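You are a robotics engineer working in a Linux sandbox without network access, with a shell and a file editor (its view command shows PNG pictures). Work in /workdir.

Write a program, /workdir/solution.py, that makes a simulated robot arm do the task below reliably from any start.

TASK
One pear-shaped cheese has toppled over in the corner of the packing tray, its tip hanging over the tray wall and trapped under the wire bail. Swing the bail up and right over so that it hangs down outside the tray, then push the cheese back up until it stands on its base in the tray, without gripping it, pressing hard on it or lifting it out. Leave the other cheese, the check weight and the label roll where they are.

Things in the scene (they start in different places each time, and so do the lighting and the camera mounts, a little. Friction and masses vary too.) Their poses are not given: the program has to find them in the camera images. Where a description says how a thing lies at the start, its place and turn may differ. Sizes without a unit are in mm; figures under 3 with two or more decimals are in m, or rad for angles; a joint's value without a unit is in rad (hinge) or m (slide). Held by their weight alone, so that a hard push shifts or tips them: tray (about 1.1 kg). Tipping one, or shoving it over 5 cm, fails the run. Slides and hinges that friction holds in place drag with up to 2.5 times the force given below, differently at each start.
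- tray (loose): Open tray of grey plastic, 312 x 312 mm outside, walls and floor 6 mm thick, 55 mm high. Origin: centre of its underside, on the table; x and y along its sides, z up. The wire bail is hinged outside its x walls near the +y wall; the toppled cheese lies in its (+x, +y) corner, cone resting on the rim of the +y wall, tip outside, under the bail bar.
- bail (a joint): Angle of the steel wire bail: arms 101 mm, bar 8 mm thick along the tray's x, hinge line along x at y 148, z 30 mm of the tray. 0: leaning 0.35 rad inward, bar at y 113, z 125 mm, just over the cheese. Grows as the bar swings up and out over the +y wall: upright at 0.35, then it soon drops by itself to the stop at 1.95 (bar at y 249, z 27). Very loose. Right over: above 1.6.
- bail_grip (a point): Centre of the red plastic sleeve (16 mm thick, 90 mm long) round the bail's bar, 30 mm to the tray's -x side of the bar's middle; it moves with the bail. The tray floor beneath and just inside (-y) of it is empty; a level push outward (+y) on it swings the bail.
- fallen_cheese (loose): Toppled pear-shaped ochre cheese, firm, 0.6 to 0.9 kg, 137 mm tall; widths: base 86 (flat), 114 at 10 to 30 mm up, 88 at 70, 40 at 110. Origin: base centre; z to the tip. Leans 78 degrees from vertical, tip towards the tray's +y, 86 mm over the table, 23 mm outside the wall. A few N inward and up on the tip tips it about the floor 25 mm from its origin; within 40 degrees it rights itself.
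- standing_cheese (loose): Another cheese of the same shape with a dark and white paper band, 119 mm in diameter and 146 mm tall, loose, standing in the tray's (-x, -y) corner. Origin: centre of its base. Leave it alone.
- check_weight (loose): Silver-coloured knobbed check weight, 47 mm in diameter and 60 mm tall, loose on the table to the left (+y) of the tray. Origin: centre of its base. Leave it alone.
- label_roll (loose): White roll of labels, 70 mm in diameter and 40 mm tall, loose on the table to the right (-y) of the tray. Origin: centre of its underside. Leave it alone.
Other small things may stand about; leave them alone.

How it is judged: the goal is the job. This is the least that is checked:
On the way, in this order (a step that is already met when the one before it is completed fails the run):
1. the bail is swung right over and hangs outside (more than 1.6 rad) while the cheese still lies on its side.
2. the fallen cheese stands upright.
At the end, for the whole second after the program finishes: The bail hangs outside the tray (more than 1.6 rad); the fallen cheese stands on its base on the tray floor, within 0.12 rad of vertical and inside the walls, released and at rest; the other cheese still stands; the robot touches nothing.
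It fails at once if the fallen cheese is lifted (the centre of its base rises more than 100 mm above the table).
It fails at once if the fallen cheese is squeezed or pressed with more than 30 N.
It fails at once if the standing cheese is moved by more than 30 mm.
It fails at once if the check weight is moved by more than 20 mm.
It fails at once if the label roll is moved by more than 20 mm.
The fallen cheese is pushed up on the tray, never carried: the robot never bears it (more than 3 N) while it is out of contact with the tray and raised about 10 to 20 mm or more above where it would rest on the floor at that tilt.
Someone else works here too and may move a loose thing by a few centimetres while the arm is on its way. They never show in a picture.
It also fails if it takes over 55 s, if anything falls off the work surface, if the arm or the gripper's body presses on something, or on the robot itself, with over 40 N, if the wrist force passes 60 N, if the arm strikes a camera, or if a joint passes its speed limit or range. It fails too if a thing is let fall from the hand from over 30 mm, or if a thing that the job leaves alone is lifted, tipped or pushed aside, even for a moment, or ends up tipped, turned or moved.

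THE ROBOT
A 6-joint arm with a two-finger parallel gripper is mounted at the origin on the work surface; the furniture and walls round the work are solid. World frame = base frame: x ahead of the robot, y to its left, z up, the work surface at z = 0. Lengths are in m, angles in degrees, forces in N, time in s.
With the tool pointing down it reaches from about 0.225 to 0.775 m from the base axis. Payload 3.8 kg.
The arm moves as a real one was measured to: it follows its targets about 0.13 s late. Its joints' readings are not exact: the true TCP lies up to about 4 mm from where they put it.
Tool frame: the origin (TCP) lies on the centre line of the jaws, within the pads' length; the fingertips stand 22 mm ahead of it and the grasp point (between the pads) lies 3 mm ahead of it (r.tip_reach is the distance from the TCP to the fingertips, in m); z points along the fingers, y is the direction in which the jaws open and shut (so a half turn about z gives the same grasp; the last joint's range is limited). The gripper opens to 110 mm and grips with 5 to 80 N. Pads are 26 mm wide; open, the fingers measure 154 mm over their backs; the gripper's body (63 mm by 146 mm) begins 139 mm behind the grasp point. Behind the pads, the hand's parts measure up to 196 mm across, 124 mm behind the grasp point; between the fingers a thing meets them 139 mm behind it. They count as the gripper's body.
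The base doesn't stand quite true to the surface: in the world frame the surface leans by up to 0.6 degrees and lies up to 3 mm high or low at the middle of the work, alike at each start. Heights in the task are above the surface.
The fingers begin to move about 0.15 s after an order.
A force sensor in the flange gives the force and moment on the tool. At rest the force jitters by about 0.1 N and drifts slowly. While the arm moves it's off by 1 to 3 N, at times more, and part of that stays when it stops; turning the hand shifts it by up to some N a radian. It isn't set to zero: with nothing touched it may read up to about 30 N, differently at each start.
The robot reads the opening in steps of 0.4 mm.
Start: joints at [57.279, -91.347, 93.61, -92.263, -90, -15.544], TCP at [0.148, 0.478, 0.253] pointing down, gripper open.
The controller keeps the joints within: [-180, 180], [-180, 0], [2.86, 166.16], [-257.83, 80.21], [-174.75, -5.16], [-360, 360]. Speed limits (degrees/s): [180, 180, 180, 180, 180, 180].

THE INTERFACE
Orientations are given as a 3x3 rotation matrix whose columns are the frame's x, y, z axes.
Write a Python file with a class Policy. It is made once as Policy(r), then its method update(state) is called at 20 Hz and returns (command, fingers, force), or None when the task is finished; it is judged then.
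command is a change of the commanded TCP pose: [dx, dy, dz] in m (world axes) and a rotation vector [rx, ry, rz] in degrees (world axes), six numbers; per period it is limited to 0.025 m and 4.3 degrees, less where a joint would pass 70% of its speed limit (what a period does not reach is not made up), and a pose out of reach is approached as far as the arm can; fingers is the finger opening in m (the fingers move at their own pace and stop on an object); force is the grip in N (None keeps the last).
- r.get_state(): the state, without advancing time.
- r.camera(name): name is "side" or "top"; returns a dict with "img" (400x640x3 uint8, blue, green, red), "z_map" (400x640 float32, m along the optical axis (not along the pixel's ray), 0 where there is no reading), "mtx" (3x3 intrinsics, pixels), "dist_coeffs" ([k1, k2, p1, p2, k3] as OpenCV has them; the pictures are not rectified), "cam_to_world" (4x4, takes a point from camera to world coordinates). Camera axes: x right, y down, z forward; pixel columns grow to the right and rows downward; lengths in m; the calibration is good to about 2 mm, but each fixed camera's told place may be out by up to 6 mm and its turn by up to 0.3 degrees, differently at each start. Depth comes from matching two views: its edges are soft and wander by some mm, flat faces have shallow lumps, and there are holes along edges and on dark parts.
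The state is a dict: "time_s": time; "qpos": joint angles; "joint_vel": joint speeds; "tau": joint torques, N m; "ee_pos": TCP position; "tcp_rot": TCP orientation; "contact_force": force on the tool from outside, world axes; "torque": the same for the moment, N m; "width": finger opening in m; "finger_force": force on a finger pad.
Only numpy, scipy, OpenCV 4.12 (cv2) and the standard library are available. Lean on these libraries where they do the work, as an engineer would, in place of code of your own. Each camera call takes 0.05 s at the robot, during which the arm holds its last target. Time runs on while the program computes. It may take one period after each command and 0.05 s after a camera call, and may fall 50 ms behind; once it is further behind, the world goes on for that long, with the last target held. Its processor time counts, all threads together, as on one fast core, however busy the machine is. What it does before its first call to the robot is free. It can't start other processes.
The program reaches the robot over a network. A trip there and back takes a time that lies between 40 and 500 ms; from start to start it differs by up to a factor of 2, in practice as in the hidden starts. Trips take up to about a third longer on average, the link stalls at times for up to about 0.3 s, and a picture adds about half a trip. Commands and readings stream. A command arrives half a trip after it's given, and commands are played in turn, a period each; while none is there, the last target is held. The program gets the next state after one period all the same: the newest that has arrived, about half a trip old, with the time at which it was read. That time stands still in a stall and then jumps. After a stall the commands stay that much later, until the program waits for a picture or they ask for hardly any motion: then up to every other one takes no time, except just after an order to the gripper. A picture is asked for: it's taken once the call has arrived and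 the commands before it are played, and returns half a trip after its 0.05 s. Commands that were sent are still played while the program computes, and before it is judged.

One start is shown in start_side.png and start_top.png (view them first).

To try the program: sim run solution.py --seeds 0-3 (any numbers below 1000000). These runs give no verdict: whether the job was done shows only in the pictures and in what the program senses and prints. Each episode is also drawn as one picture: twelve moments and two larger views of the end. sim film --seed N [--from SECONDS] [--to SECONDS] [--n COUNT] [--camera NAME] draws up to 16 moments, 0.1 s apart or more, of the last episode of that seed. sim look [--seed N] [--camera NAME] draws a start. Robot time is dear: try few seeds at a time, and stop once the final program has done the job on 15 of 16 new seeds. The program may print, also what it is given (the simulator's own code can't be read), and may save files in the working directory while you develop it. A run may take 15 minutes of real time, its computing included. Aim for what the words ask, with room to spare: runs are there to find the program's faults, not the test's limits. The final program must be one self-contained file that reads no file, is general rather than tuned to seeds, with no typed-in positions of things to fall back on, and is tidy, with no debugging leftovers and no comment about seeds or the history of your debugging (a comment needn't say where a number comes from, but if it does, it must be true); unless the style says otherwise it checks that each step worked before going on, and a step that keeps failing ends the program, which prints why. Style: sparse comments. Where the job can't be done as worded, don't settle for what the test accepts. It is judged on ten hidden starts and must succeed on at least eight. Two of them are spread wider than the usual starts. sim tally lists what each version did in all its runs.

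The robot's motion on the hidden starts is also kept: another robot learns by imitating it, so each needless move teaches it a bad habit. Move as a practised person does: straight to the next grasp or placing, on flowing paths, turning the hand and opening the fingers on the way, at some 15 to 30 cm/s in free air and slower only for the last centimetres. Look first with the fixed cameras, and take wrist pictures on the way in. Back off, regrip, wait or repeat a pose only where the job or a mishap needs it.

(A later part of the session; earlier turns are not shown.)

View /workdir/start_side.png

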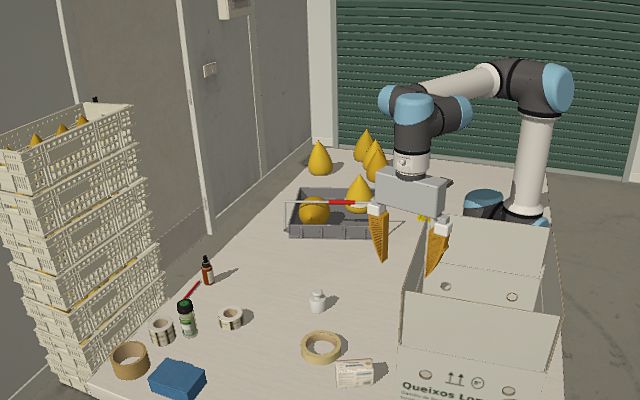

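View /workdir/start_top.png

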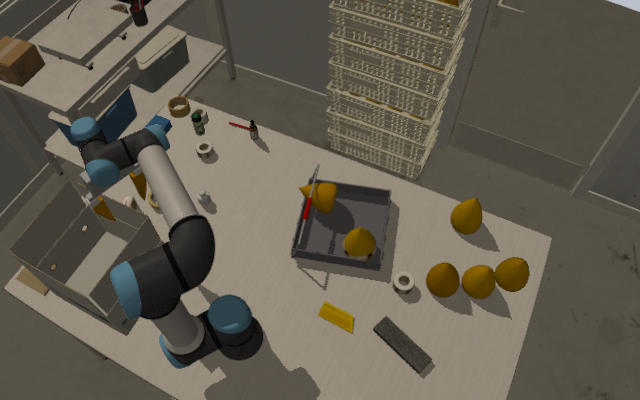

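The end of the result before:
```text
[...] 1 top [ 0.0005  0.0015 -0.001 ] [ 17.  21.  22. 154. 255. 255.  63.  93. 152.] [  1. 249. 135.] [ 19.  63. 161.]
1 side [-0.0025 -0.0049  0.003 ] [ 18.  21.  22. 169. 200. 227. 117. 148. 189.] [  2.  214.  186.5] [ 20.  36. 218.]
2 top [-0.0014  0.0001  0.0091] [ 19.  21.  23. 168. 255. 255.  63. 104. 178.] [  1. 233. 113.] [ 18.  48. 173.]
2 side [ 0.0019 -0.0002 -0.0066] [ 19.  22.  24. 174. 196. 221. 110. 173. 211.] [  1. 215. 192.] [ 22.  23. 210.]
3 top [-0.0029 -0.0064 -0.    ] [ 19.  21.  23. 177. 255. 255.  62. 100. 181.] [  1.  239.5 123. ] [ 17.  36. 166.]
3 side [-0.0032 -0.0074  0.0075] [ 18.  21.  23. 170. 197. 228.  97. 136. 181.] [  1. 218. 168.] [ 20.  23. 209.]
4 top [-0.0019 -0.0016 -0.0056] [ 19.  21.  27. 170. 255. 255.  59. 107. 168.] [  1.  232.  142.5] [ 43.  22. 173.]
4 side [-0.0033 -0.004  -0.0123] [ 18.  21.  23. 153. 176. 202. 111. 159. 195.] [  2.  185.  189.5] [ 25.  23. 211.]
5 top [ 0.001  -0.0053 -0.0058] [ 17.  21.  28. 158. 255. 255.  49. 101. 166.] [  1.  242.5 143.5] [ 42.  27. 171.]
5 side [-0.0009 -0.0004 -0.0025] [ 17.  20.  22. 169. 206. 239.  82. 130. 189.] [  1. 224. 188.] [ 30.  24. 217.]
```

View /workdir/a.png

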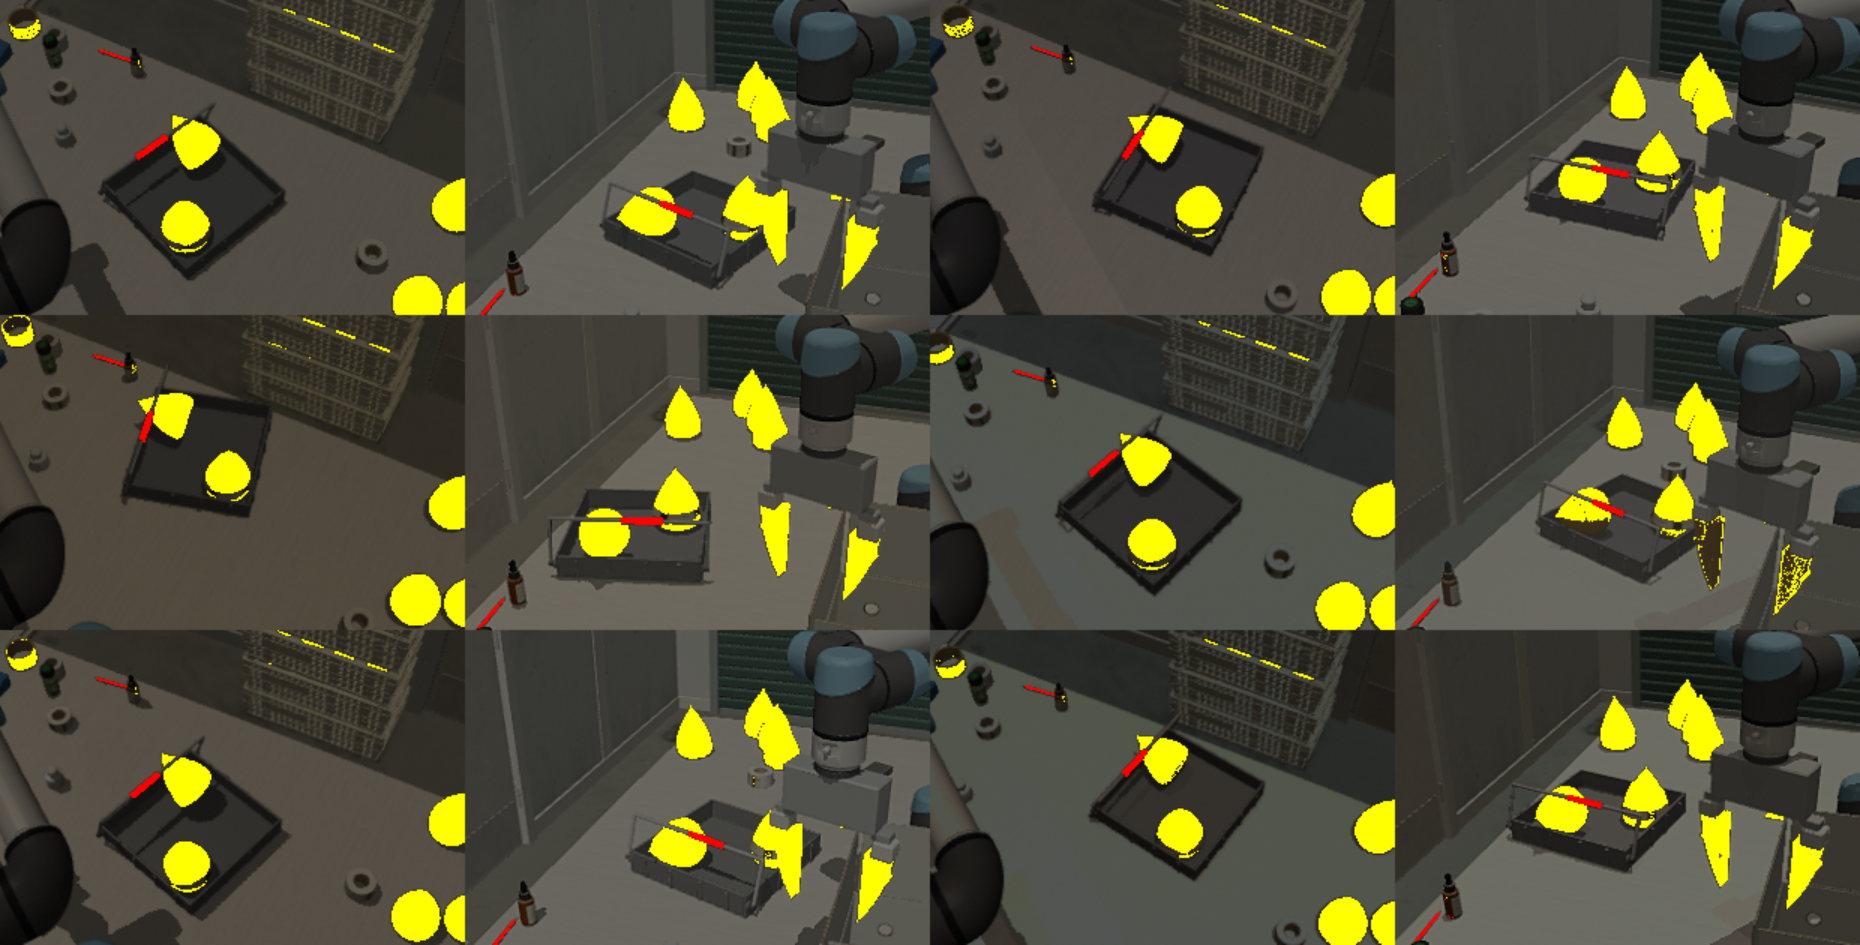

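```bash
cd /workdir; cat > per.py <<'E'
"""Swing the tray's bail over, then tip the toppled cheese upright with the shut fingers."""
import cv2
import numpy as np
from scipy.interpolate import CubicSpline
from scipy.ndimage import gaussian_filter1d
from scipy.optimize import least_squares
from scipy.spatial import ConvexHull
from scipy.spatial.transform import Rotation, Slerp

UP = np.array([0.0, 0.0, 1.0])

# Tray frame
FLOOR = 0.006
HINGE = np.array([-0.030, 0.148, 0.030])
BAIL_ARM, BAIL_UPRIGHT, BAIL_STOP = 0.101, 0.35, 1.95
SLEEVE_LENGTH, SLEEVE_RADIUS = 0.090, 0.008

# Cheese frame: (radius, height)
PROFILE = np.array([(43, 0), (56, 10), (57, 30), (52, 50), (44, 70), (33, 90), (20, 110), (1, 137)]) / 1000
FACETS = ConvexHull(np.vstack([PROFILE, PROFILE * (-1, 1)])).equations
SKIN = np.array([(r * np.cos(a), r * np.sin(a), h) for r, h in PROFILE for a in np.arange(32) * np.pi / 16])
CHEESE_HEIGHT = PROFILE[-1, 1]
LYING = np.radians(78)


class Failure(Exception):
    pass


def unit(v):
    return v / np.linalg.norm(v)


def grow(mask, pixels):
    disc = cv2.getStructuringElement(cv2.MORPH_ELLIPSE, (2 * pixels + 1,) * 2)
    return cv2.dilate(mask.astype(np.uint8), disc) > 0


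class Tray:
    def __init__(self, sleeve, yaw):
        """From the sleeve's centre with the bail at angle 0."""
        self.yaw = yaw
        self.rot = Rotation.from_euler("z", yaw).as_matrix()
        self.origin = sleeve - self.rot @ self.bar(0.0)

    @staticmethod
    def bar(angle):
        return HINGE + BAIL_ARM * np.array([0, np.sin(angle - BAIL_UPRIGHT), np.cos(angle - BAIL_UPRIGHT)])

    def world(self, p):
        return self.origin + np.asarray(p) @ self.rot.T

    def local(self, p):
        return (p - self.origin) @ self.rot


class Cheese:
    def __init__(self, params):
        """Params: base centre, then the level rotation vector that leans the axis."""
        self.params = np.asarray(params)
        self.base = self.params[:3]
        self.rot = cv2.Rodrigues(np.r_[self.params[3:], 0.0])[0]
        self.axis = self.rot[:, 2]
        self.tip = self.base + CHEESE_HEIGHT * self.axis
        self.middle = self.base + 0.045 * self.axis
        self.lean = np.hypot(*self.params[3:])
        self.yaw = np.arctan2(-self.axis[0], self.axis[1])

    @classmethod
    def around(cls, middle, yaw, lean):
        turn = -lean * np.array([np.cos(yaw), np.sin(yaw)])
        return cls(np.r_[middle - cls(np.r_[0, 0, 0, turn]).middle, turn])

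    def distance(self, points):
        x, y, z = ((points - self.base) @ self.rot).T
        return (FACETS @ np.array([np.hypot(x, y), z, np.ones_like(z)])).max(0)


class View:
    """One picture; shift corrects the camera's told place."""

    def __init__(self, shot, shift, fingers):
        self.mtx, self.dist, self.depth = shot["mtx"], shot["dist_coeffs"], shot["z_map"]
        self.rot = shot["cam_to_world"][:3, :3]
        self.eye = shot["cam_to_world"][:3, 3] + shift
        hue, sat, val = cv2.split(cv2.cvtColor(shot["img"], cv2.COLOR_BGR2HSV))
        cv2.fillConvexPoly(sat, cv2.convexHull(self.pixels(fingers)), 0)
        vivid = (sat > 115) & (val > 35)
        self.red = vivid & ((hue < 7) | (hue > 171))
        self.ochre = vivid & (hue > 12) & (hue < 33)
        self.solid = np.argwhere(~grow(~self.ochre, 1) & (self.depth > 0))

    def project(self, points):
        p = (points - self.eye) @ self.rot
        return p[:, :2] / p[:, 2:]

    def pixels(self, points):
        p = (points - self.eye) @ self.rot
        uv = cv2.projectPoints(p, np.zeros(3), np.zeros(3), self.mtx, self.dist)[0][:, 0]
        return np.clip(np.rint(uv), 0, np.array(self.depth.shape[::-1]) - 1).astype(np.int32)

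    def rays(self, cells):
        """World rays of unit depth through (row, column) cells."""
        xy = cv2.undistortPoints(cells[:, None, ::-1].astype(float), self.mtx, self.dist)[:, 0]
        return np.c_[xy, np.ones(len(xy))] @ self.rot.T

    def points(self, cells):
        return self.eye + self.rays(cells) * self.depth[tuple(cells.T)][:, None]

    def table_height(self, tray):
        p = self.points(np.argwhere(self.depth[::4, ::4] > 0) * 4)
        out = np.abs(tray.local(p)[:, :2]).max(1)
        return np.median(p[(out > 0.19) & (out < 0.33) & (np.abs(p[:, 2]) < 0.03), 2])

    def sleeves(self):
        """Tray poses for the red streaks that could be the whole sleeve at bail angle 0."""
        count, labels, stats, _ = cv2.connectedComponentsWithStats(self.red.astype(np.uint8))
        for i in range(1, count):
            if stats[i, cv2.CC_STAT_AREA] < 30:
                continue
            rays = self.rays(np.argwhere(labels == i))
            p = self.eye + rays * ((Tray.bar(0.0)[2] - self.eye[2]) / rays[:, 2:])
            line = cv2.fitLine(self.project(p).astype(np.float32), cv2.DIST_L2, 0, 1e-4, 1e-4).ravel()
            along = unit(np.cross(np.cross(rays.mean(0), self.rot[:, :2] @ line[:2]), UP))
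            length = np.sqrt(12) * np.std(p @ along)
            if abs(length - SLEEVE_LENGTH) < 0.018:
                for x, y, _ in (along, -along):
                    yield Tray(p.mean(0), np.arctan2(y, x))


class Sighting:
    """The surface points and outline of the ochre patch whose points pass `wanted`."""
    COMPASS = np.array([(np.cos(a), np.sin(a)) for a in np.arange(32) * np.pi / 16]).T

    def __init__(self, view, wanted):
        self.view = view
        points = view.points(view.solid)
        keep = wanted(points)
        self.points = points[keep]
        self.usable = len(self.points) > 120
        if self.usable:
            own, other = np.zeros((2,) + view.depth.shape, bool)
            own[tuple(view.solid[keep].T)] = True
            other[tuple(view.solid[~keep].T)] = True
            other = ~grow(~other, 1)
            rays = view.rays(np.argwhere(view.ochre & grow(own, 5) & ~grow(other, 6)))
            self.extent = (view.project(view.eye + rays) @ self.COMPASS).max(0)

    def misfit(self, cheese):
        extent = (self.view.project(cheese.base + SKIN @ cheese.rot.T) @ self.COMPASS).max(0)
        outline = (self.extent - extent) * np.linalg.norm(cheese.middle - self.view.eye)
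        # An outline that falls well short of the model is merely hidden there.
        return np.r_[np.maximum(outline, -0.005) / 0.0015, cheese.distance(self.points[::4]) / 0.003]


def fit_cheese(sightings, guess):
    fit = least_squares(lambda x: np.concatenate([s.misfit(Cheese(x)) for s in sightings]), guess.params,
                        x_scale=[0.01] * 3 + [0.2] * 2, loss="soft_l1", ftol=1e-3, max_nfev=25)
    return Cheese(fit.x), np.mean(np.abs(fit.fun))


def in_corner(tray):
    def wanted(points):
        p = tray.local(points)
        return np.all((p > (-0.02, -0.02, 0.0)) & (p < (0.17, 0.21, 0.16)), axis=1)
    return wanted
E
cat > t.py <<'E'
from per import *
import pickle,time,glob
np.set_printoptions(precision=1,suppress=True,linewidth=170)
rows=[]
for f in sorted(glob.glob('data/s*.pkl')):
    d=pickle.load(open(f,'rb'));row=[];st=d['st']
    F=st['ee_pos']+np.array([(x,y,z) for x in(-.025,.025) for y in(-.09,.09) for z in(-.12,.03)])@st['tcp_rot'].T
    for k in('top','side'):
        t=time.process_time()
        v=View(d[k],0,F)
        c=[(Sighting(v,in_corner(tr)),tr) for tr in v.sleeves()]
        s,tr=max(c,key=lambda a:len(a[0].points))
        ch,e=fit_cheese([s],Cheese.around(s.points.mean(0)+.035*unit(s.points.mean(0)-v.eye),tr.yaw,LYING))
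        h=v.table_height(tr)
        print(f[5:7],k,[len(a[0].points) for a in c],tr.origin*1e3,'yaw %.1f'%np.degrees(tr.yaw),'tab %.1f'%(h*1e3),'mid',ch.middle*1e3,'tip',ch.tip*1e3,np.degrees([ch.yaw,ch.lean]),tr.local(ch.tip)*1e3,'%.2f %.3f'%(e,time.process_time()-t))
        x,y=v.pixels(ch.middle[None])[0];im=cv2.resize(d[k]['img'][y-30:y+30,x-30:x+30],None,fx=8,fy=8,interpolation=0)
        uv=cv2.projectPoints((ch.base+SKIN@ch.rot.T-v.eye)@v.rot,np.zeros(3),np.zeros(3),v.mtx,v.dist)[0][:,0]
        cv2.polylines(im,[cv2.convexHull(((uv-[x-30,y-30]+.5)*8).astype('i4'))],True,(255,0,0));row.append(im)
    rows.append(np.hstack(row))
cv2.imwrite('a.png',np.hstack([np.vstack(rows[:3]),np.vstack(rows[3:6])]))
E
python3 t.py
```

View /workdir/a.png

```text
s0 top [0, 0, 0, 650] [489.1  58.7  -0. ] yaw -19.9 tab 1.6 mid [594.1 117.9  65.7] tip [629.9 200.2  85.8] [-23.5  77.4] [ 84.2 181.   85.8] 1.27 0.021
s0 side [688, 0, 188, 0] [473.   85.7  -0. ] yaw -19.2 tab -13.6 mid [587.  122.2  53.4] tip [620.5 204.3  77.9] [-22.2  74.6] [100.2 160.6  77.9] 1.40 0.016
s1 top [6, 195, 0, 575] [609.4 121.2  -0. ] yaw 16.3 tab -2.7 mid [650.6 217.2  63.4] tip [627.5 304.   82.9] [14.9 77.7] [ 68.6 170.4  82.9] 1.24 0.017
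s1 side [633, 0, 136, 0] [613.8 113.5  -0. ] yaw 17.0 tab 3.0 mid [652.4 212.6  66.6] tip [627.5 297.6  91.5] [16.3 74.3] [ 67.  172.1  91.5] 1.05 0.016
s2 top [0, 0, 0, 665] [457.9  55.7  -0. ] yaw -17.0 tab 8.4 mid [550.2 111.1  74.6] tip [581.  195.8  92.8] [-20.   78.6] [ 76.8 169.9  92.8] 1.24 0.016
s2 side [683, 0, 176, 0] [453.6  71.2  -0. ] yaw -16.6 tab -7.0 mid [553.9 123.4  61.2] tip [581.4 207.6  86.1] [-18.1  74.3] [ 83.5 167.2  86.1] 1.12 0.016
s3 top [0, 1, 0, 576] [572.1 -47.5  -0. ] yaw 0.2 tab 1.1 mid [636.7  47.4  60.6] tip [646.1 138.7  67.2] [-5.8 85.9] [ 74.7 185.9  67.2] 1.67 0.017
s3 side [580, 3, 123, 0] [579.8 -51.5  -0. ] yaw 1.4 tab 6.1 mid [630.7  53.5  74.6] tip [625.2 141.  102.6] [ 3.6 72.3] [ 50.2 191.3 102.6] 0.88 0.014
s4 top [0, 0, 0, 669] [521.5 -16.1  -0. ] yaw -17.4 tab -5.7 mid [620.5  42.8  56.7] tip [651.8 127.6  73.7] [-20.3  79.3] [ 81.2 176.2  73.7] 1.00 0.015
s4 side [570, 0, 0, 0] [529.   -0.1  -0. ] yaw -15.3 tab -13.1 mid [626.3  40.2  52.6] tip [654.9 124.6  75.6] [-18.7  75.6] [ 88.5 153.6  75.6] 1.43 0.013
s5 top [2, 0, 0, 586] [606.8 -42.5  -0. ] yaw -8.7 tab -6.1 mid [683.3  38.3  57.8] tip [705.  125.6  77.2] [-14.   77.8] [ 71.5 181.   77.2] 0.96 0.015
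s5 side [594, 7, 139, 0] [606.9 -30.3  -0. ] yaw -9.2 tab -3.6 mid [681.   45.4  63.3] tip [686.  134.8  84.5] [-3.2 76.6] [ 51.6 175.7  84.5] 1.14 0.015
```

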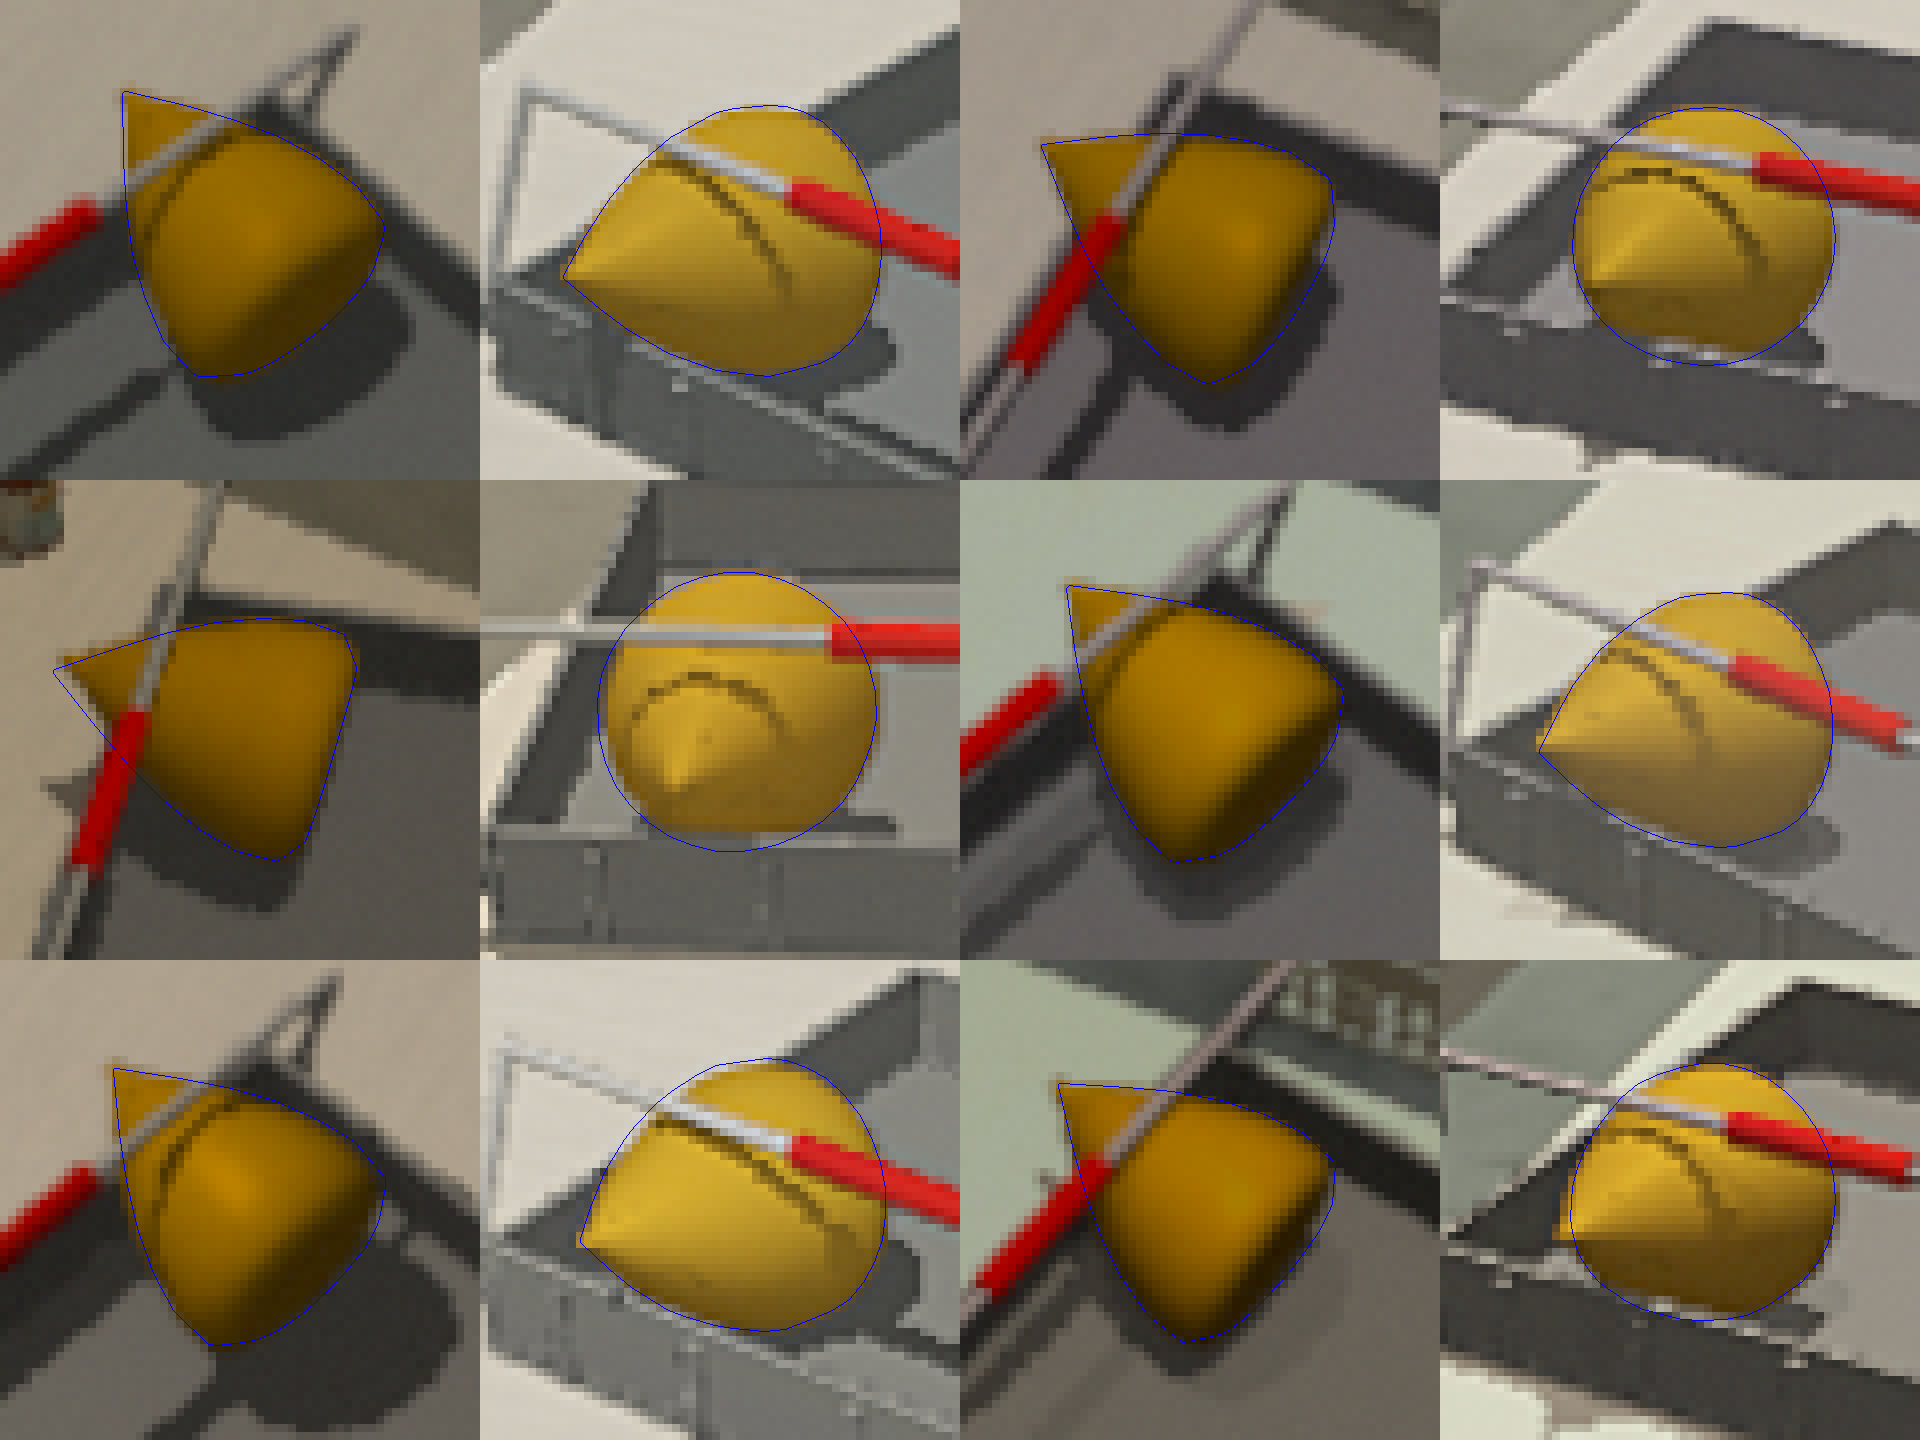

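```bash
cd /workdir; python3 - <<'E'
s=open('per.py').read()
s=s.replace("from scipy.interpolate import CubicSpline\n","from scipy.interpolate import interp1d\n").replace("Rotation, Slerp","Rotation")
s=s.replace('''LYING = np.radians(78)
''','''LYING, RELEASE = np.radians([78, 30])

# The shut fingers form a flat paddle. A pose is the paddle's centre and its ZXY Euler angles.
HAND_DOWN = Rotation.from_matrix([[0, -1, 0], [-1, 0, 0], [0, 0, -1]])
PADDLE_TO_TIPS, PADDLE_HALF_THICKNESS, PADDLE_TO_WRIST = 0.038, 0.013, 0.30
FINGERS = np.array([(x * 0.025, y * half, z) for x in (-1, 1) for y in (-1, 1)
                    for half, z in ((0.018, 0.050), (0.052, -0.035), (0.052, -0.090))])
SCOOP = np.radians([-20, 3])
WRIST_REACH = 0.82

PERIOD = 0.05
FAST, NEAR, PUSH, TURN_RATE = 0.28, 0.17, 0.09, np.radians(50)
GRIP, FORCE_LIMIT = 10.0, 15.0
TRIES = 3
CAMERAS = ("top", "side")
''')
s+='''

def around(cheese, margin):
    return lambda points: cheese.distance(points) < margin


def bail_angle(views, tray):
    """The angle at which the sleeve covers most red pixels, or None if it is not seen."""
    angles = np.linspace(0, BAIL_STOP, 40)
    span = np.outer(np.linspace(-0.5, 0.5, 15), (SLEEVE_LENGTH, 0, 0))
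    points = tray.world(np.vstack([Tray.bar(a) + span for a in angles]))
    gaps = []
    for view in views:
        to_red = cv2.distanceTransform((~view.red).astype(np.uint8), cv2.DIST_L2, 3)
        u, v = view.pixels(points).T
        gaps.append(np.median(to_red[v, u].reshape(len(angles), -1), axis=1))
    gap = np.min(gaps, axis=0)
    return angles[gap.argmin()] if gap.min() < 8 else None


def hand_rotation(angles):
    return Rotation.from_euler("ZXY", angles) * HAND_DOWN


def paddle_pose(centre, yaw, tilt=0.0):
    """Far out, the paddle leans in its own plane to keep the wrist within reach."""
    wrist = centre - hand_rotation([yaw, tilt, 0]).apply(UP) * PADDLE_TO_WRIST
    lean = np.clip((np.hypot(*wrist[:2]) - WRIST_REACH) / PADDLE_TO_WRIST, 0, 0.35)
    return np.r_[centre, yaw, tilt, -lean]


def over_tray(tray, *legs):
    return [(paddle_pose(tray.world(point), tray.yaw), speed) for point, speed in legs]


def righting_path(cheese):
    """Paddle poses that follow the tip while the cheese rolls up on the floor."""
    out = unit(cheese.axis * (1, 1, 0))
    leans = np.linspace(cheese.lean, RELEASE, 25)
    tip, poses = cheese.tip, []
    for lean, tilt in zip(leans, np.linspace(*SCOOP, len(leans))):
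        face = out * np.cos(tilt) + UP * np.sin(tilt)
        poses.append(paddle_pose(tip + PADDLE_HALF_THICKNESS * face, cheese.yaw, tilt))
        outline = PROFILE @ np.array([[np.cos(lean), -np.sin(lean)], [np.sin(lean), np.cos(lean)]])
        ahead, above = outline[-1] - outline[outline[:, 1].argmin()]
        tip = tip + (leans[0] - leans[1]) * (ahead * UP - above * out)

    def beside(pose, outward, upward):
        return pose + np.r_[outward * out + upward * UP, 0, 0, 0]

    ready = beside(poses[0], 0.032, -0.002)
    stroke = [(pose, PUSH) for pose in [beside(poses[0], 0.008, -0.005)] + poses]
    return ready, stroke + [(beside(poses[-1], 0.015, 0.025), NEAR), (beside(poses[-1], 0.07, 0.11), FAST)]


class Policy:
    def __init__(self, r):
        self.r = r
        self.shifts = {name: np.zeros(3) for name in CAMERAS}
        self.state = self.pose = self.tray = self.cheese = None
        self.steps = self.run()

    def update(self, state):
        self.state = state
        try:
            command = next(self.steps, None)
        except Failure as why:
            print(f"Stopped: {why}")
            return None
        return None if command is None else (command, 0.0, GRIP)

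    def run(self):
        hand = Rotation.from_matrix(self.state["tcp_rot"])
        self.pose = np.r_[self.state["ee_pos"] - self.to_tcp(hand), (hand * HAND_DOWN.inv()).as_euler("ZXY")]
        self.survey()
        yield from self.swing_bail()
        yield from self.right_cheese()
        print("Done: the bail hangs outside and the cheese stands in the tray.")

    def swing_bail(self):
        for attempt in range(TRIES):
            rise = [(np.r_[self.pose[:2], 0.24, self.pose[3:]], FAST)] if attempt else []
            yield from self.move(rise + over_tray(self.tray, ((-0.060, 0.055, 0.225), FAST), ((-0.040, 0.040, 0.138), NEAR)))
            self.track(self.look())
            yield from self.move(over_tray(self.tray, ((-0.033, 0.080, 0.138), NEAR), ((-0.030, 0.140, 0.138), PUSH),
                                           ((-0.028, 0.205, 0.122), NEAR), ((0.010, 0.222, 0.108), NEAR))
                                 + [(righting_path(self.cheese)[0], NEAR)])
            views = self.look()
            self.follow_cheese(views)
            angle = bail_angle(views, self.tray)
            if angle is not None and angle > 1.7:
                return
        raise Failure("the bail does not hang outside the tray")

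    def right_cheese(self):
        yield from self.move(righting_path(self.cheese)[1])
        for _ in range(8):
            self.look()

    def look(self, names=CAMERAS):
        spread = FINGERS + np.sign(FINGERS) * (0, self.state["width"] / 2, 0)
        fingers = self.pose[:3] + hand_rotation(self.pose[3:]).apply(spread)
        return [View(self.r.camera(name), self.shifts[name], fingers) for name in names]

    def survey(self):
        """Find tray and cheese, and bring the cameras to agree on the table and the cheese."""
        views = self.look()
        trays = [tray for view in views for tray in view.sleeves()]
        cloud = np.vstack([view.points(view.solid) for view in views])
        self.tray = max(trays, key=lambda tray: in_corner(tray)(cloud).sum())
        sightings = [Sighting(view, in_corner(self.tray)) for view in views]
        fits = [fit_cheese([s], Cheese.around(s.points.mean(0)+.035*unit(s.points.mean(0)-s.view.eye), self.tray.yaw, LYING))[0] for s in sightings]
        middle = np.mean([fit.middle for fit in fits], axis=0)
        for name, view, fit in zip(CAMERAS, views, fits):
            self.shifts[name] = np.r_[(middle - fit.middle)[:2], -view.table_height(self.tray)]
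            view.eye += self.shifts[name]
        self.cheese = Cheese.around(middle, self.tray.yaw, LYING)
        self.track(views)

    def track(self, views):
        seen = [t for view in views for t in view.sleeves()
                if np.linalg.norm(t.origin - self.tray.origin) < 0.09 and abs(t.yaw - self.tray.yaw) < 0.5]
        if seen:
            self.tray = Tray(np.mean([t.world(Tray.bar(0.0)) for t in seen], axis=0), np.mean([t.yaw for t in seen]))
        self.follow_cheese(views)

    def follow_cheese(self, views):
        sightings = [s for s in (Sighting(view, around(self.cheese, 0.04)) for view in views) if s.usable]
        self.cheese = fit_cheese(sightings, self.cheese)[0]

    def to_tcp(self, hand):
        return hand.apply(UP) * (PADDLE_TO_TIPS - self.r.tip_reach)

    def move(self, legs):
        """Stream one smooth motion through (pose, speed) legs."""
        poses = np.array([self.pose] + [pose for pose, _ in legs])
        change = np.diff(poses, axis=0)
        spans = np.maximum(np.linalg.norm(change[:, :3], axis=1) / [speed for _, speed in legs],
                           np.linalg.norm(change[:, 3:], axis=1) / TURN_RATE)
        times = np.r_[0, np.cumsum(spans + 1e-6)]
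        ticks = np.arange(-5, np.ceil(times[-1] / PERIOD) + 6) * PERIOD
        path = interp1d(times, poses, axis=0)(np.clip(ticks, 0, times[-1]))
        path = gaussian_filter1d(path, 2.5, axis=0, mode="nearest", truncate=2)
        hands = hand_rotation(path[:, 3:])
        commands = np.c_[np.diff(path[:, :3] + self.to_tcp(hands), axis=0),
                         (hands[1:] * hands[:-1].inv()).as_rotvec(degrees=True)]
        free = self.state["contact_force"]
        for self.pose, command in zip(path[1:], commands):
            yield command
            if np.linalg.norm(self.state["contact_force"] - free) > FORCE_LIMIT:
                raise Failure("force")
'''
open('solution.py','w').write(s)
E
cat > dbg_tail.py <<'E'

import pickle
np.set_printoptions(precision=1,suppress=True,linewidth=170)
_P=Policy; _ba=bail_angle
def bail_angle(*a):
    x=_ba(*a); print('  bail',x); return x
class _R:
    def __init__(s,r,p): s.r=r; s.p=p; s.tip_reach=r.tip_reach
    def get_state(s): return s.r.get_state()
    def camera(s,n):
        c=s.r.camera(n); s.p.shots.append((n,c,s.p.state,s.p.pose)); return c
class Policy(_P):
    def __init__(s,r):
        s.shots=[]; s.log=[]; s.last=None; super().__init__(_R(r,s))
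    def update(s,st):
        s.log.append(st); n=len(s.shots); o=super().update(st)
        if len(s.shots)>n and s.cheese:
            print('t %.2f'%st['time_s'],len(s.shots)-n,'tray',s.tray.origin[:2]*1e3,'%.1f'%np.degrees(s.tray.yaw),'tip',s.cheese.tip*1e3,'loc',s.tray.local(s.cheese.tip)*1e3,np.degrees([s.cheese.yaw-s.tray.yaw,s.cheese.lean]))
        if o is None:
            k=int(s.shots[0][1]['cam_to_world'][0,3]*-1e6)
            F=np.array([l['contact_force'] for l in s.log]);print('id',k,'Fmax %.1f'%np.linalg.norm(F-F[0],axis=1).max(),'minq3 %.0f'%min(l['qpos'][2] for l in s.log))
            pickle.dump((s.shots,s.log),open('/workdir/data/r%d.pkl'%k,'wb'))
        return o
E
cat solution.py dbg_tail.py > dbg.py; sim run dbg.py --seeds 0-1 --film
```

```text
seed 0: ran (12.52 s)
  peaks (forces smoothed over 0.04 s; joint_speed as a share of its limit): {'wrist_N': 1.94, 'joint_speed': 0.3}
  printed:
    t 0.00 2 tray [485.2  60.8] -19.6 tip [624.3 201.9  88.4] loc [ 83.8 179.5  88.4] [-2.9 75.7]
    t 2.97 2 tray [482.   62.2] -22.2 tip [623.1 202.9  93.2] loc [ 77.3 183.6  93.2] [ 1.2 73.7]
      bail 1.8499999999999999
    t 5.80 2 tray [482.   62.2] -22.2 tip [618.  205.6  88.6] loc [ 71.6 184.2  88.6] [ 4.6 75.7]
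    Done: the bail hangs outside and the cheese stands in the tray.
    t 8.80 16 tray [482.   62.2] -22.2 tip [618.  205.6  88.6] loc [ 71.6 184.2  88.6] [ 4.6 75.7]
    id 303336 Fmax 4.2 minq3 65
seed 1: ran (13.08 s)
  peaks (forces smoothed over 0.04 s; joint_speed as a share of its limit): {'wrist_N': 1.71, 'joint_speed': 0.3}
  printed:
    t 0.00 2 tray [611.3 120.4] 16.6 tip [625.9 301.   87.6] loc [ 65.7 168.9  87.6] [-0.2 75.9]
    t 3.14 2 tray [611.3 120.4] 16.6 tip [626.9 297.5  85.8] loc [ 65.7 165.3  85.8] [-0.1 74.8]
      bail 1.8499999999999999
    t 5.99 2 tray [611.3 120.4] 16.6 tip [636.5 302.3  81.6] loc [ 76.3 167.1  81.6] [-6.5 79.9]
    Done: the bail hangs outside and the cheese stands in the tray.
    t 9.18 16 tray [611.3 120.4] 16.6 tip [636.5 302.3  81.6] loc [ 76.3 167.1  81.6] [-6.5 79.9]
    id 303569 Fmax 6.9 minq3 61
seed 0 drawn, picture: /workdir/pics/film_9_0.png
seed 1 drawn, picture: /workdir/pics/film_9_1.png
2 run
```

View /workdir/pics/film_9_0.png

```bash
cd /workdir; cat > show.py <<'E'
import sys,pickle,numpy as np,cv2
np.set_printoptions(precision=1,suppress=True,linewidth=170)
rows=[]
for k in sys.argv[1:]:
    sh,log=pickle.load(open(f'data/r{k}.pkl','rb'))
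    for n in('top','side'):
        L=[c['img'][130:280,235:395] for m,c,_,_ in sh if m==n]
        L=(L[:5]+L[5:][-1:]+[L[0]*0]*6)[:6]; rows.append(np.hstack(L))
cv2.imwrite('a.png',cv2.resize(np.vstack(rows),None,fx=2,fy=2,interpolation=cv2.INTER_CUBIC))
E
python3 show.py 303336 303569; python3 -c "
import pickle,numpy as np
np.set_printoptions(precision=1,suppress=True)
for k in (303336,303569):
  sh,log=pickle.load(open(f'data/r{k}.pkl','rb'))
  for l in log[45::3]: print('%.2f'%l['time_s'],l['ee_pos']*1e3,l['contact_force']-log[45]['contact_force'],round(l['finger_force'],1),l['width'])
"
```

View /workdir/a.png

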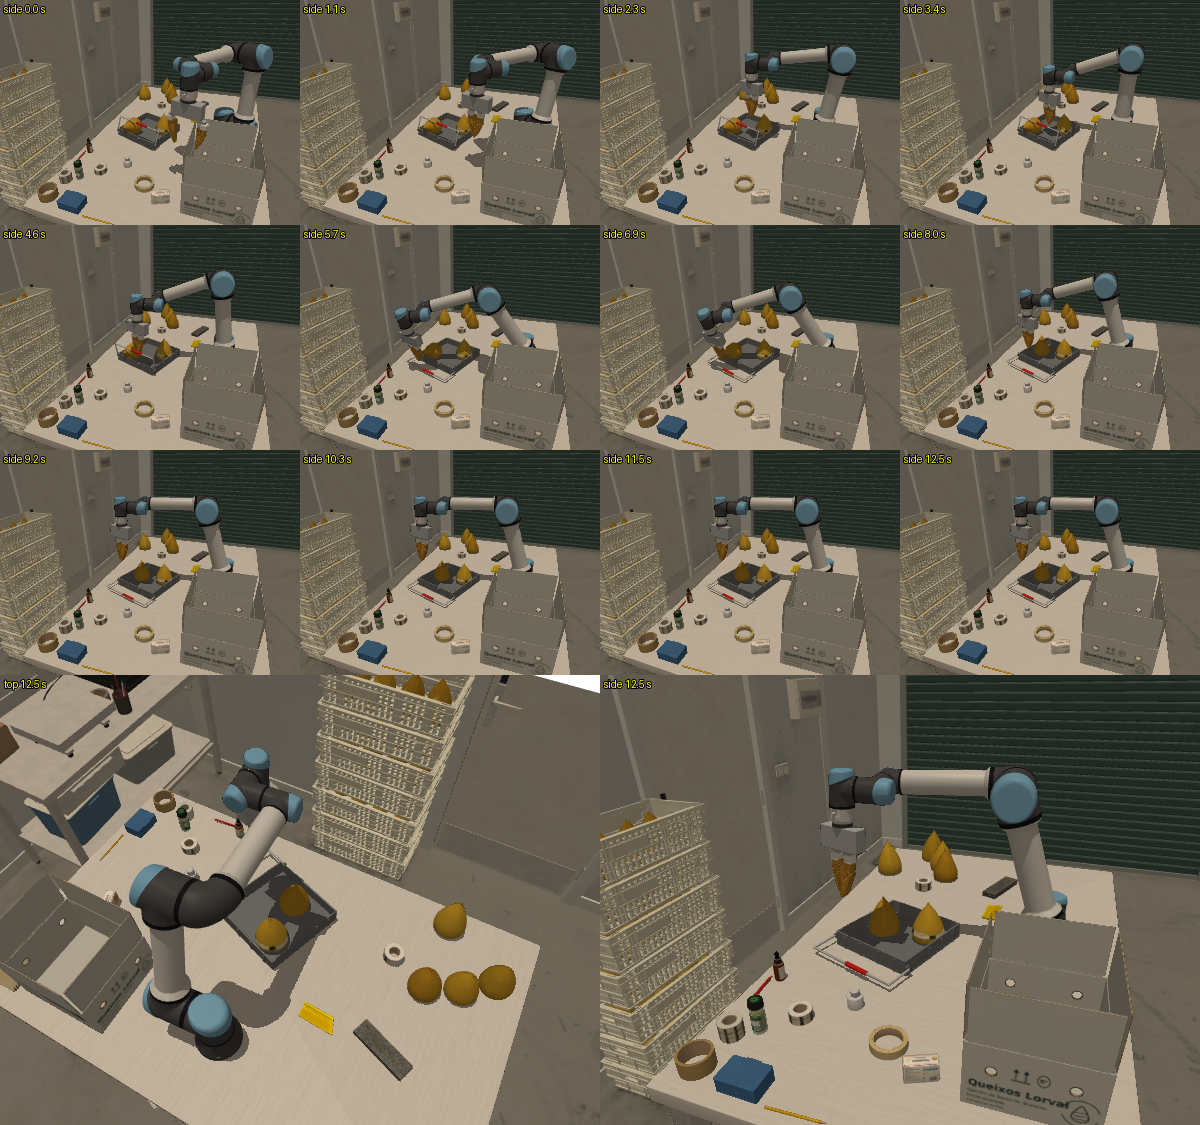

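```text
2.52 [449.6 128.9 183.9] [0. 0. 0.] 0.0 0.000397
2.67 [454.8 121.4 160.8] [ 0.1  1.2 -0.6] 0.0 0.000397
2.83 [458.3 115.9 138.5] [ 0.   1.1 -0.1] 0.0 0.000397
2.97 [460.1 113.1 126.6] [0.8 1.4 0.2] 0.0 0.000397
3.45 [461. 112. 122.] [ 0.7  0.7 -0.4] 0.0 0.000397
3.60 [461.8 113.5 122. ] [-0.5  0.4 -1.3] 0.0 0.000397
3.75 [466.2 121.1 122. ] [ 0.1  0.8 -1.5] 0.0 0.000397
3.90 [474.2 135.4 122.1] [ 0.6 -0.4 -1.7] 0.0 0.000397
4.05 [482.9 151.8 122.1] [ 0.7  0.9 -0.6] 0.0 0.000397
4.20 [489.7 165.5 122. ] [ 0.8 -0.6  0.7] 0.4 0.000397
4.36 [495.9 178.7 122. ] [-0.3 -0.4 -1.6] 0.3 0.000397
4.50 [501.5 190.7 121.8] [ 0.5 -0.4 -0.3] 0.2 0.000397
4.65 [508.6 206.  120. ] [ 0.7 -0.3 -0.8] 0.1 0.000397
4.80 [517.4 225.2 115.9] [-0.3 -0.1 -1.2] 0.1 0.000397
4.95 [528.7 244.9 110. ] [ 0.7  1.1 -0.7] 0.0 0.000397
5.09 [543.7 257.3 103.5] [-1.   1.3 -1.7] 0.0 0.000397
5.25 [565.9 260.8  95.4] [-0.3 -2.1 -0.1] 0.0 0.000397
5.40 [588.8 256.7  87.7] [-1.   1.4 -3.2] 0.0 0.000397
5.55 [610.7 249.3  80.3] [0.4 1.7 0.1] 0.0 0.000397
5.70 [627.4 243.   74.5] [ 0.8  0.  -2.9] 0.0 0.000397
6.16 [637.  239.1  71.6] [ 0.1  0.5 -3.6] 0.0 0.000397
6.30 [637.  239.   71.7] [-0.1  0.3 -3.6] 0.0 0.000397
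6.46 [635.9 237.6  71.1] [ 0.3  0.5 -3.4] 0.0 0.000397
6.60 [632.6 233.   69.4] [ 0.1 -0.  -3.2] 0.0 0.000397
6.75 [626.8 224.5  67.8] [-0.   0.6 -3.2] 0.0 0.000397
6.90 [621.7 215.1  70.4] [-0.9  0.4 -1.3] 0.0 0.000397
7.05 [618.4 206.7  77.9] [ 0.2  1.1 -2.2] 0.6 0.000397
7.20 [615.7 198.4  87.3] [ 0.   2.4 -2.8] 0.3 0.000397
7.35 [612.9 189.5  96.2] [ 0.9  1.  -1.5] 0.1 0.000397
7.49 [610.1 180.6 103.9] [-0.1  2.  -0.7] 0.0 0.000397
7.65 [606.7 169.9 111.3] [-0.5  0.5 -1.7] 0.0 0.000397
7.80 [603.3 159.2 117.3] [ 0.5  2.  -1. ] 0.0 0.000397
7.95 [599.8 148.2 122.5] [-0.7  1.4 -0.3] 0.0 0.000397
8.10 [597.1 139.9 129.3] [ 0.3  1.2 -0.5] 0.0 0.000397
8.25 [597.4 141.  143.4] [-0.4 -1.2 -0.9] 0.0 0.000397
8.40 [601.6 153.4 168. ] [-0.5 -0.   0.5] 0.0 0.000397
8.55 [607.8 172.  199. ] [ 0.1  0.5 -0.4] 0.0 0.000397
8.70 [612.7 187.8 224.7] [-0.1  0.5  1.5] 0.0 0.000397
2.54 [522.6 169.6 205.6] [0. 0. 0.] 0.0 0.000397
2.69 [539.8 157.1 189.5] [ 0.3 -1.2  0.5] 0.0 0.000397
2.83 [548.7 152.2 168.6] [ 0.1 -0.2 -0.1] 0.0 0.000397
2.99 [555.4 149.5 144.7] [-0.9 -0.8 -1.4] 0.0 0.000397
3.14 [559.5 147.9 129. ] [ 0.2  0.2 -1.3] 0.0 0.000397
3.65 [561.5 147.3 122. ] [-0.6 -0.  -0.7] 0.0 0.000397
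3.80 [561.3 148.7 122. ] [ 0.2 -0.1 -1.2] 0.0 0.000397
3.94 [560.5 156.1 122. ] [-0.4 -1.7 -2.3] 0.0 0.000397
4.10 [558.2 173.6 122. ] [-0.4 -0.4 -1.9] 0.0 0.000397
4.24 [555.4 190.8 122. ] [ 0.1 -0.1 -1.3] 0.6 0.000397
4.39 [552.3 205.7 122. ] [-0.3 -1.7  0.3] 0.4 0.000397
4.54 [549.1 219.1 122. ] [ 0.6 -1.3 -0.4] 0.3 0.000397
4.69 [545.7 232.7 121.7] [ 0.8 -2.5 -1.9] 0.3 0.000397
4.85 [541.4 250.1 119.8] [ 1.3 -1.8 -0.2] 0.3 0.000397
5.00 [536.3 270.  115.6] [-1.2 -2.4  0.1] 0.2 0.000397
5.15 [532.8 292.  109.8] [-0.4 -1.3  0. ] 0.2 0.000397
5.30 [537.4 312.  103. ] [-1.6 -1.4 -0. ] 0.0 0.000397
5.45 [551.9 326.2  94.8] [-0.3 -0.8 -1. ] 0.0 0.000397
5.59 [570.4 332.7  85.8] [-0.5  1.3 -0.9] 0.0 0.000397
5.75 [591.9 334.5  75.3] [ 0.2  3.  -1. ] 0.0 0.000397
5.90 [607.3 334.8  67.8] [-1.4  2.6 -0.7] 0.0 0.000397
6.38 [615.9 334.6  64.2] [-1.8  1.7 -0.3] 0.0 0.000397
6.53 [616.  334.5  64.2] [-1.7  1.7 -0.3] 0.0 0.000397
6.68 [617.  333.6  63.8] [-2.1  1.3  0.1] 0.0 0.000397
6.83 [621.2 329.4  62.3] [-1.5  2.5 -1.6] 0.0 0.000397
6.98 [627.9 321.7  60.6] [-0.6  1.2 -0.3] 0.0 0.000397
7.13 [633.2 312.8  62.9] [-1.5  2.1  0.6] 0.0 0.000397
7.28 [635.9 304.5  70.5] [-0.6 -0.5 -1.1] 0.0 0.000397
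7.43 [637.5 296.8  80.4] [-0.9  2.2 -0. ] 0.6 0.000397
7.58 [638.9 288.8  89.8] [-0.9  1.1 -0.3] 0.3 0.000397
7.73 [640.6 279.7  98.6] [-0.7 -0.2  0.9] 0.0 0.000397
7.88 [642.4 269.7 106.5] [-0.2  0.  -1.2] 0.0 0.000397
8.03 [644.3 259.2 113.5] [-1.4  0.8 -0.5] 0.0 0.000397
8.18 [646.3 248.  119.4] [-0.1 -0.6 -1.1] 0.0 0.000397
8.33 [648.3 236.7 124.6] [-0.4 -1.2 -1. ] 0.0 0.000397
8.48 [649.7 228.6 131.8] [ 0.5 -1.2 -2.3] 0.0 0.000397
8.62 [649.4 230.2 145.7] [ 0.3 -1.  -2.1] 0.0 0.000397
8.78 [647.  244.5 172.3] [ 0.8 -1.6 -2.6] 0.0 0.000397
8.93 [643.8 264.  203.5] [-1.7 -0.8 -3.2] 0.0 0.000397
9.07 [641.1 279.  227.2] [-0.7 -1.7 -0.8] 0.0 0.000397
```

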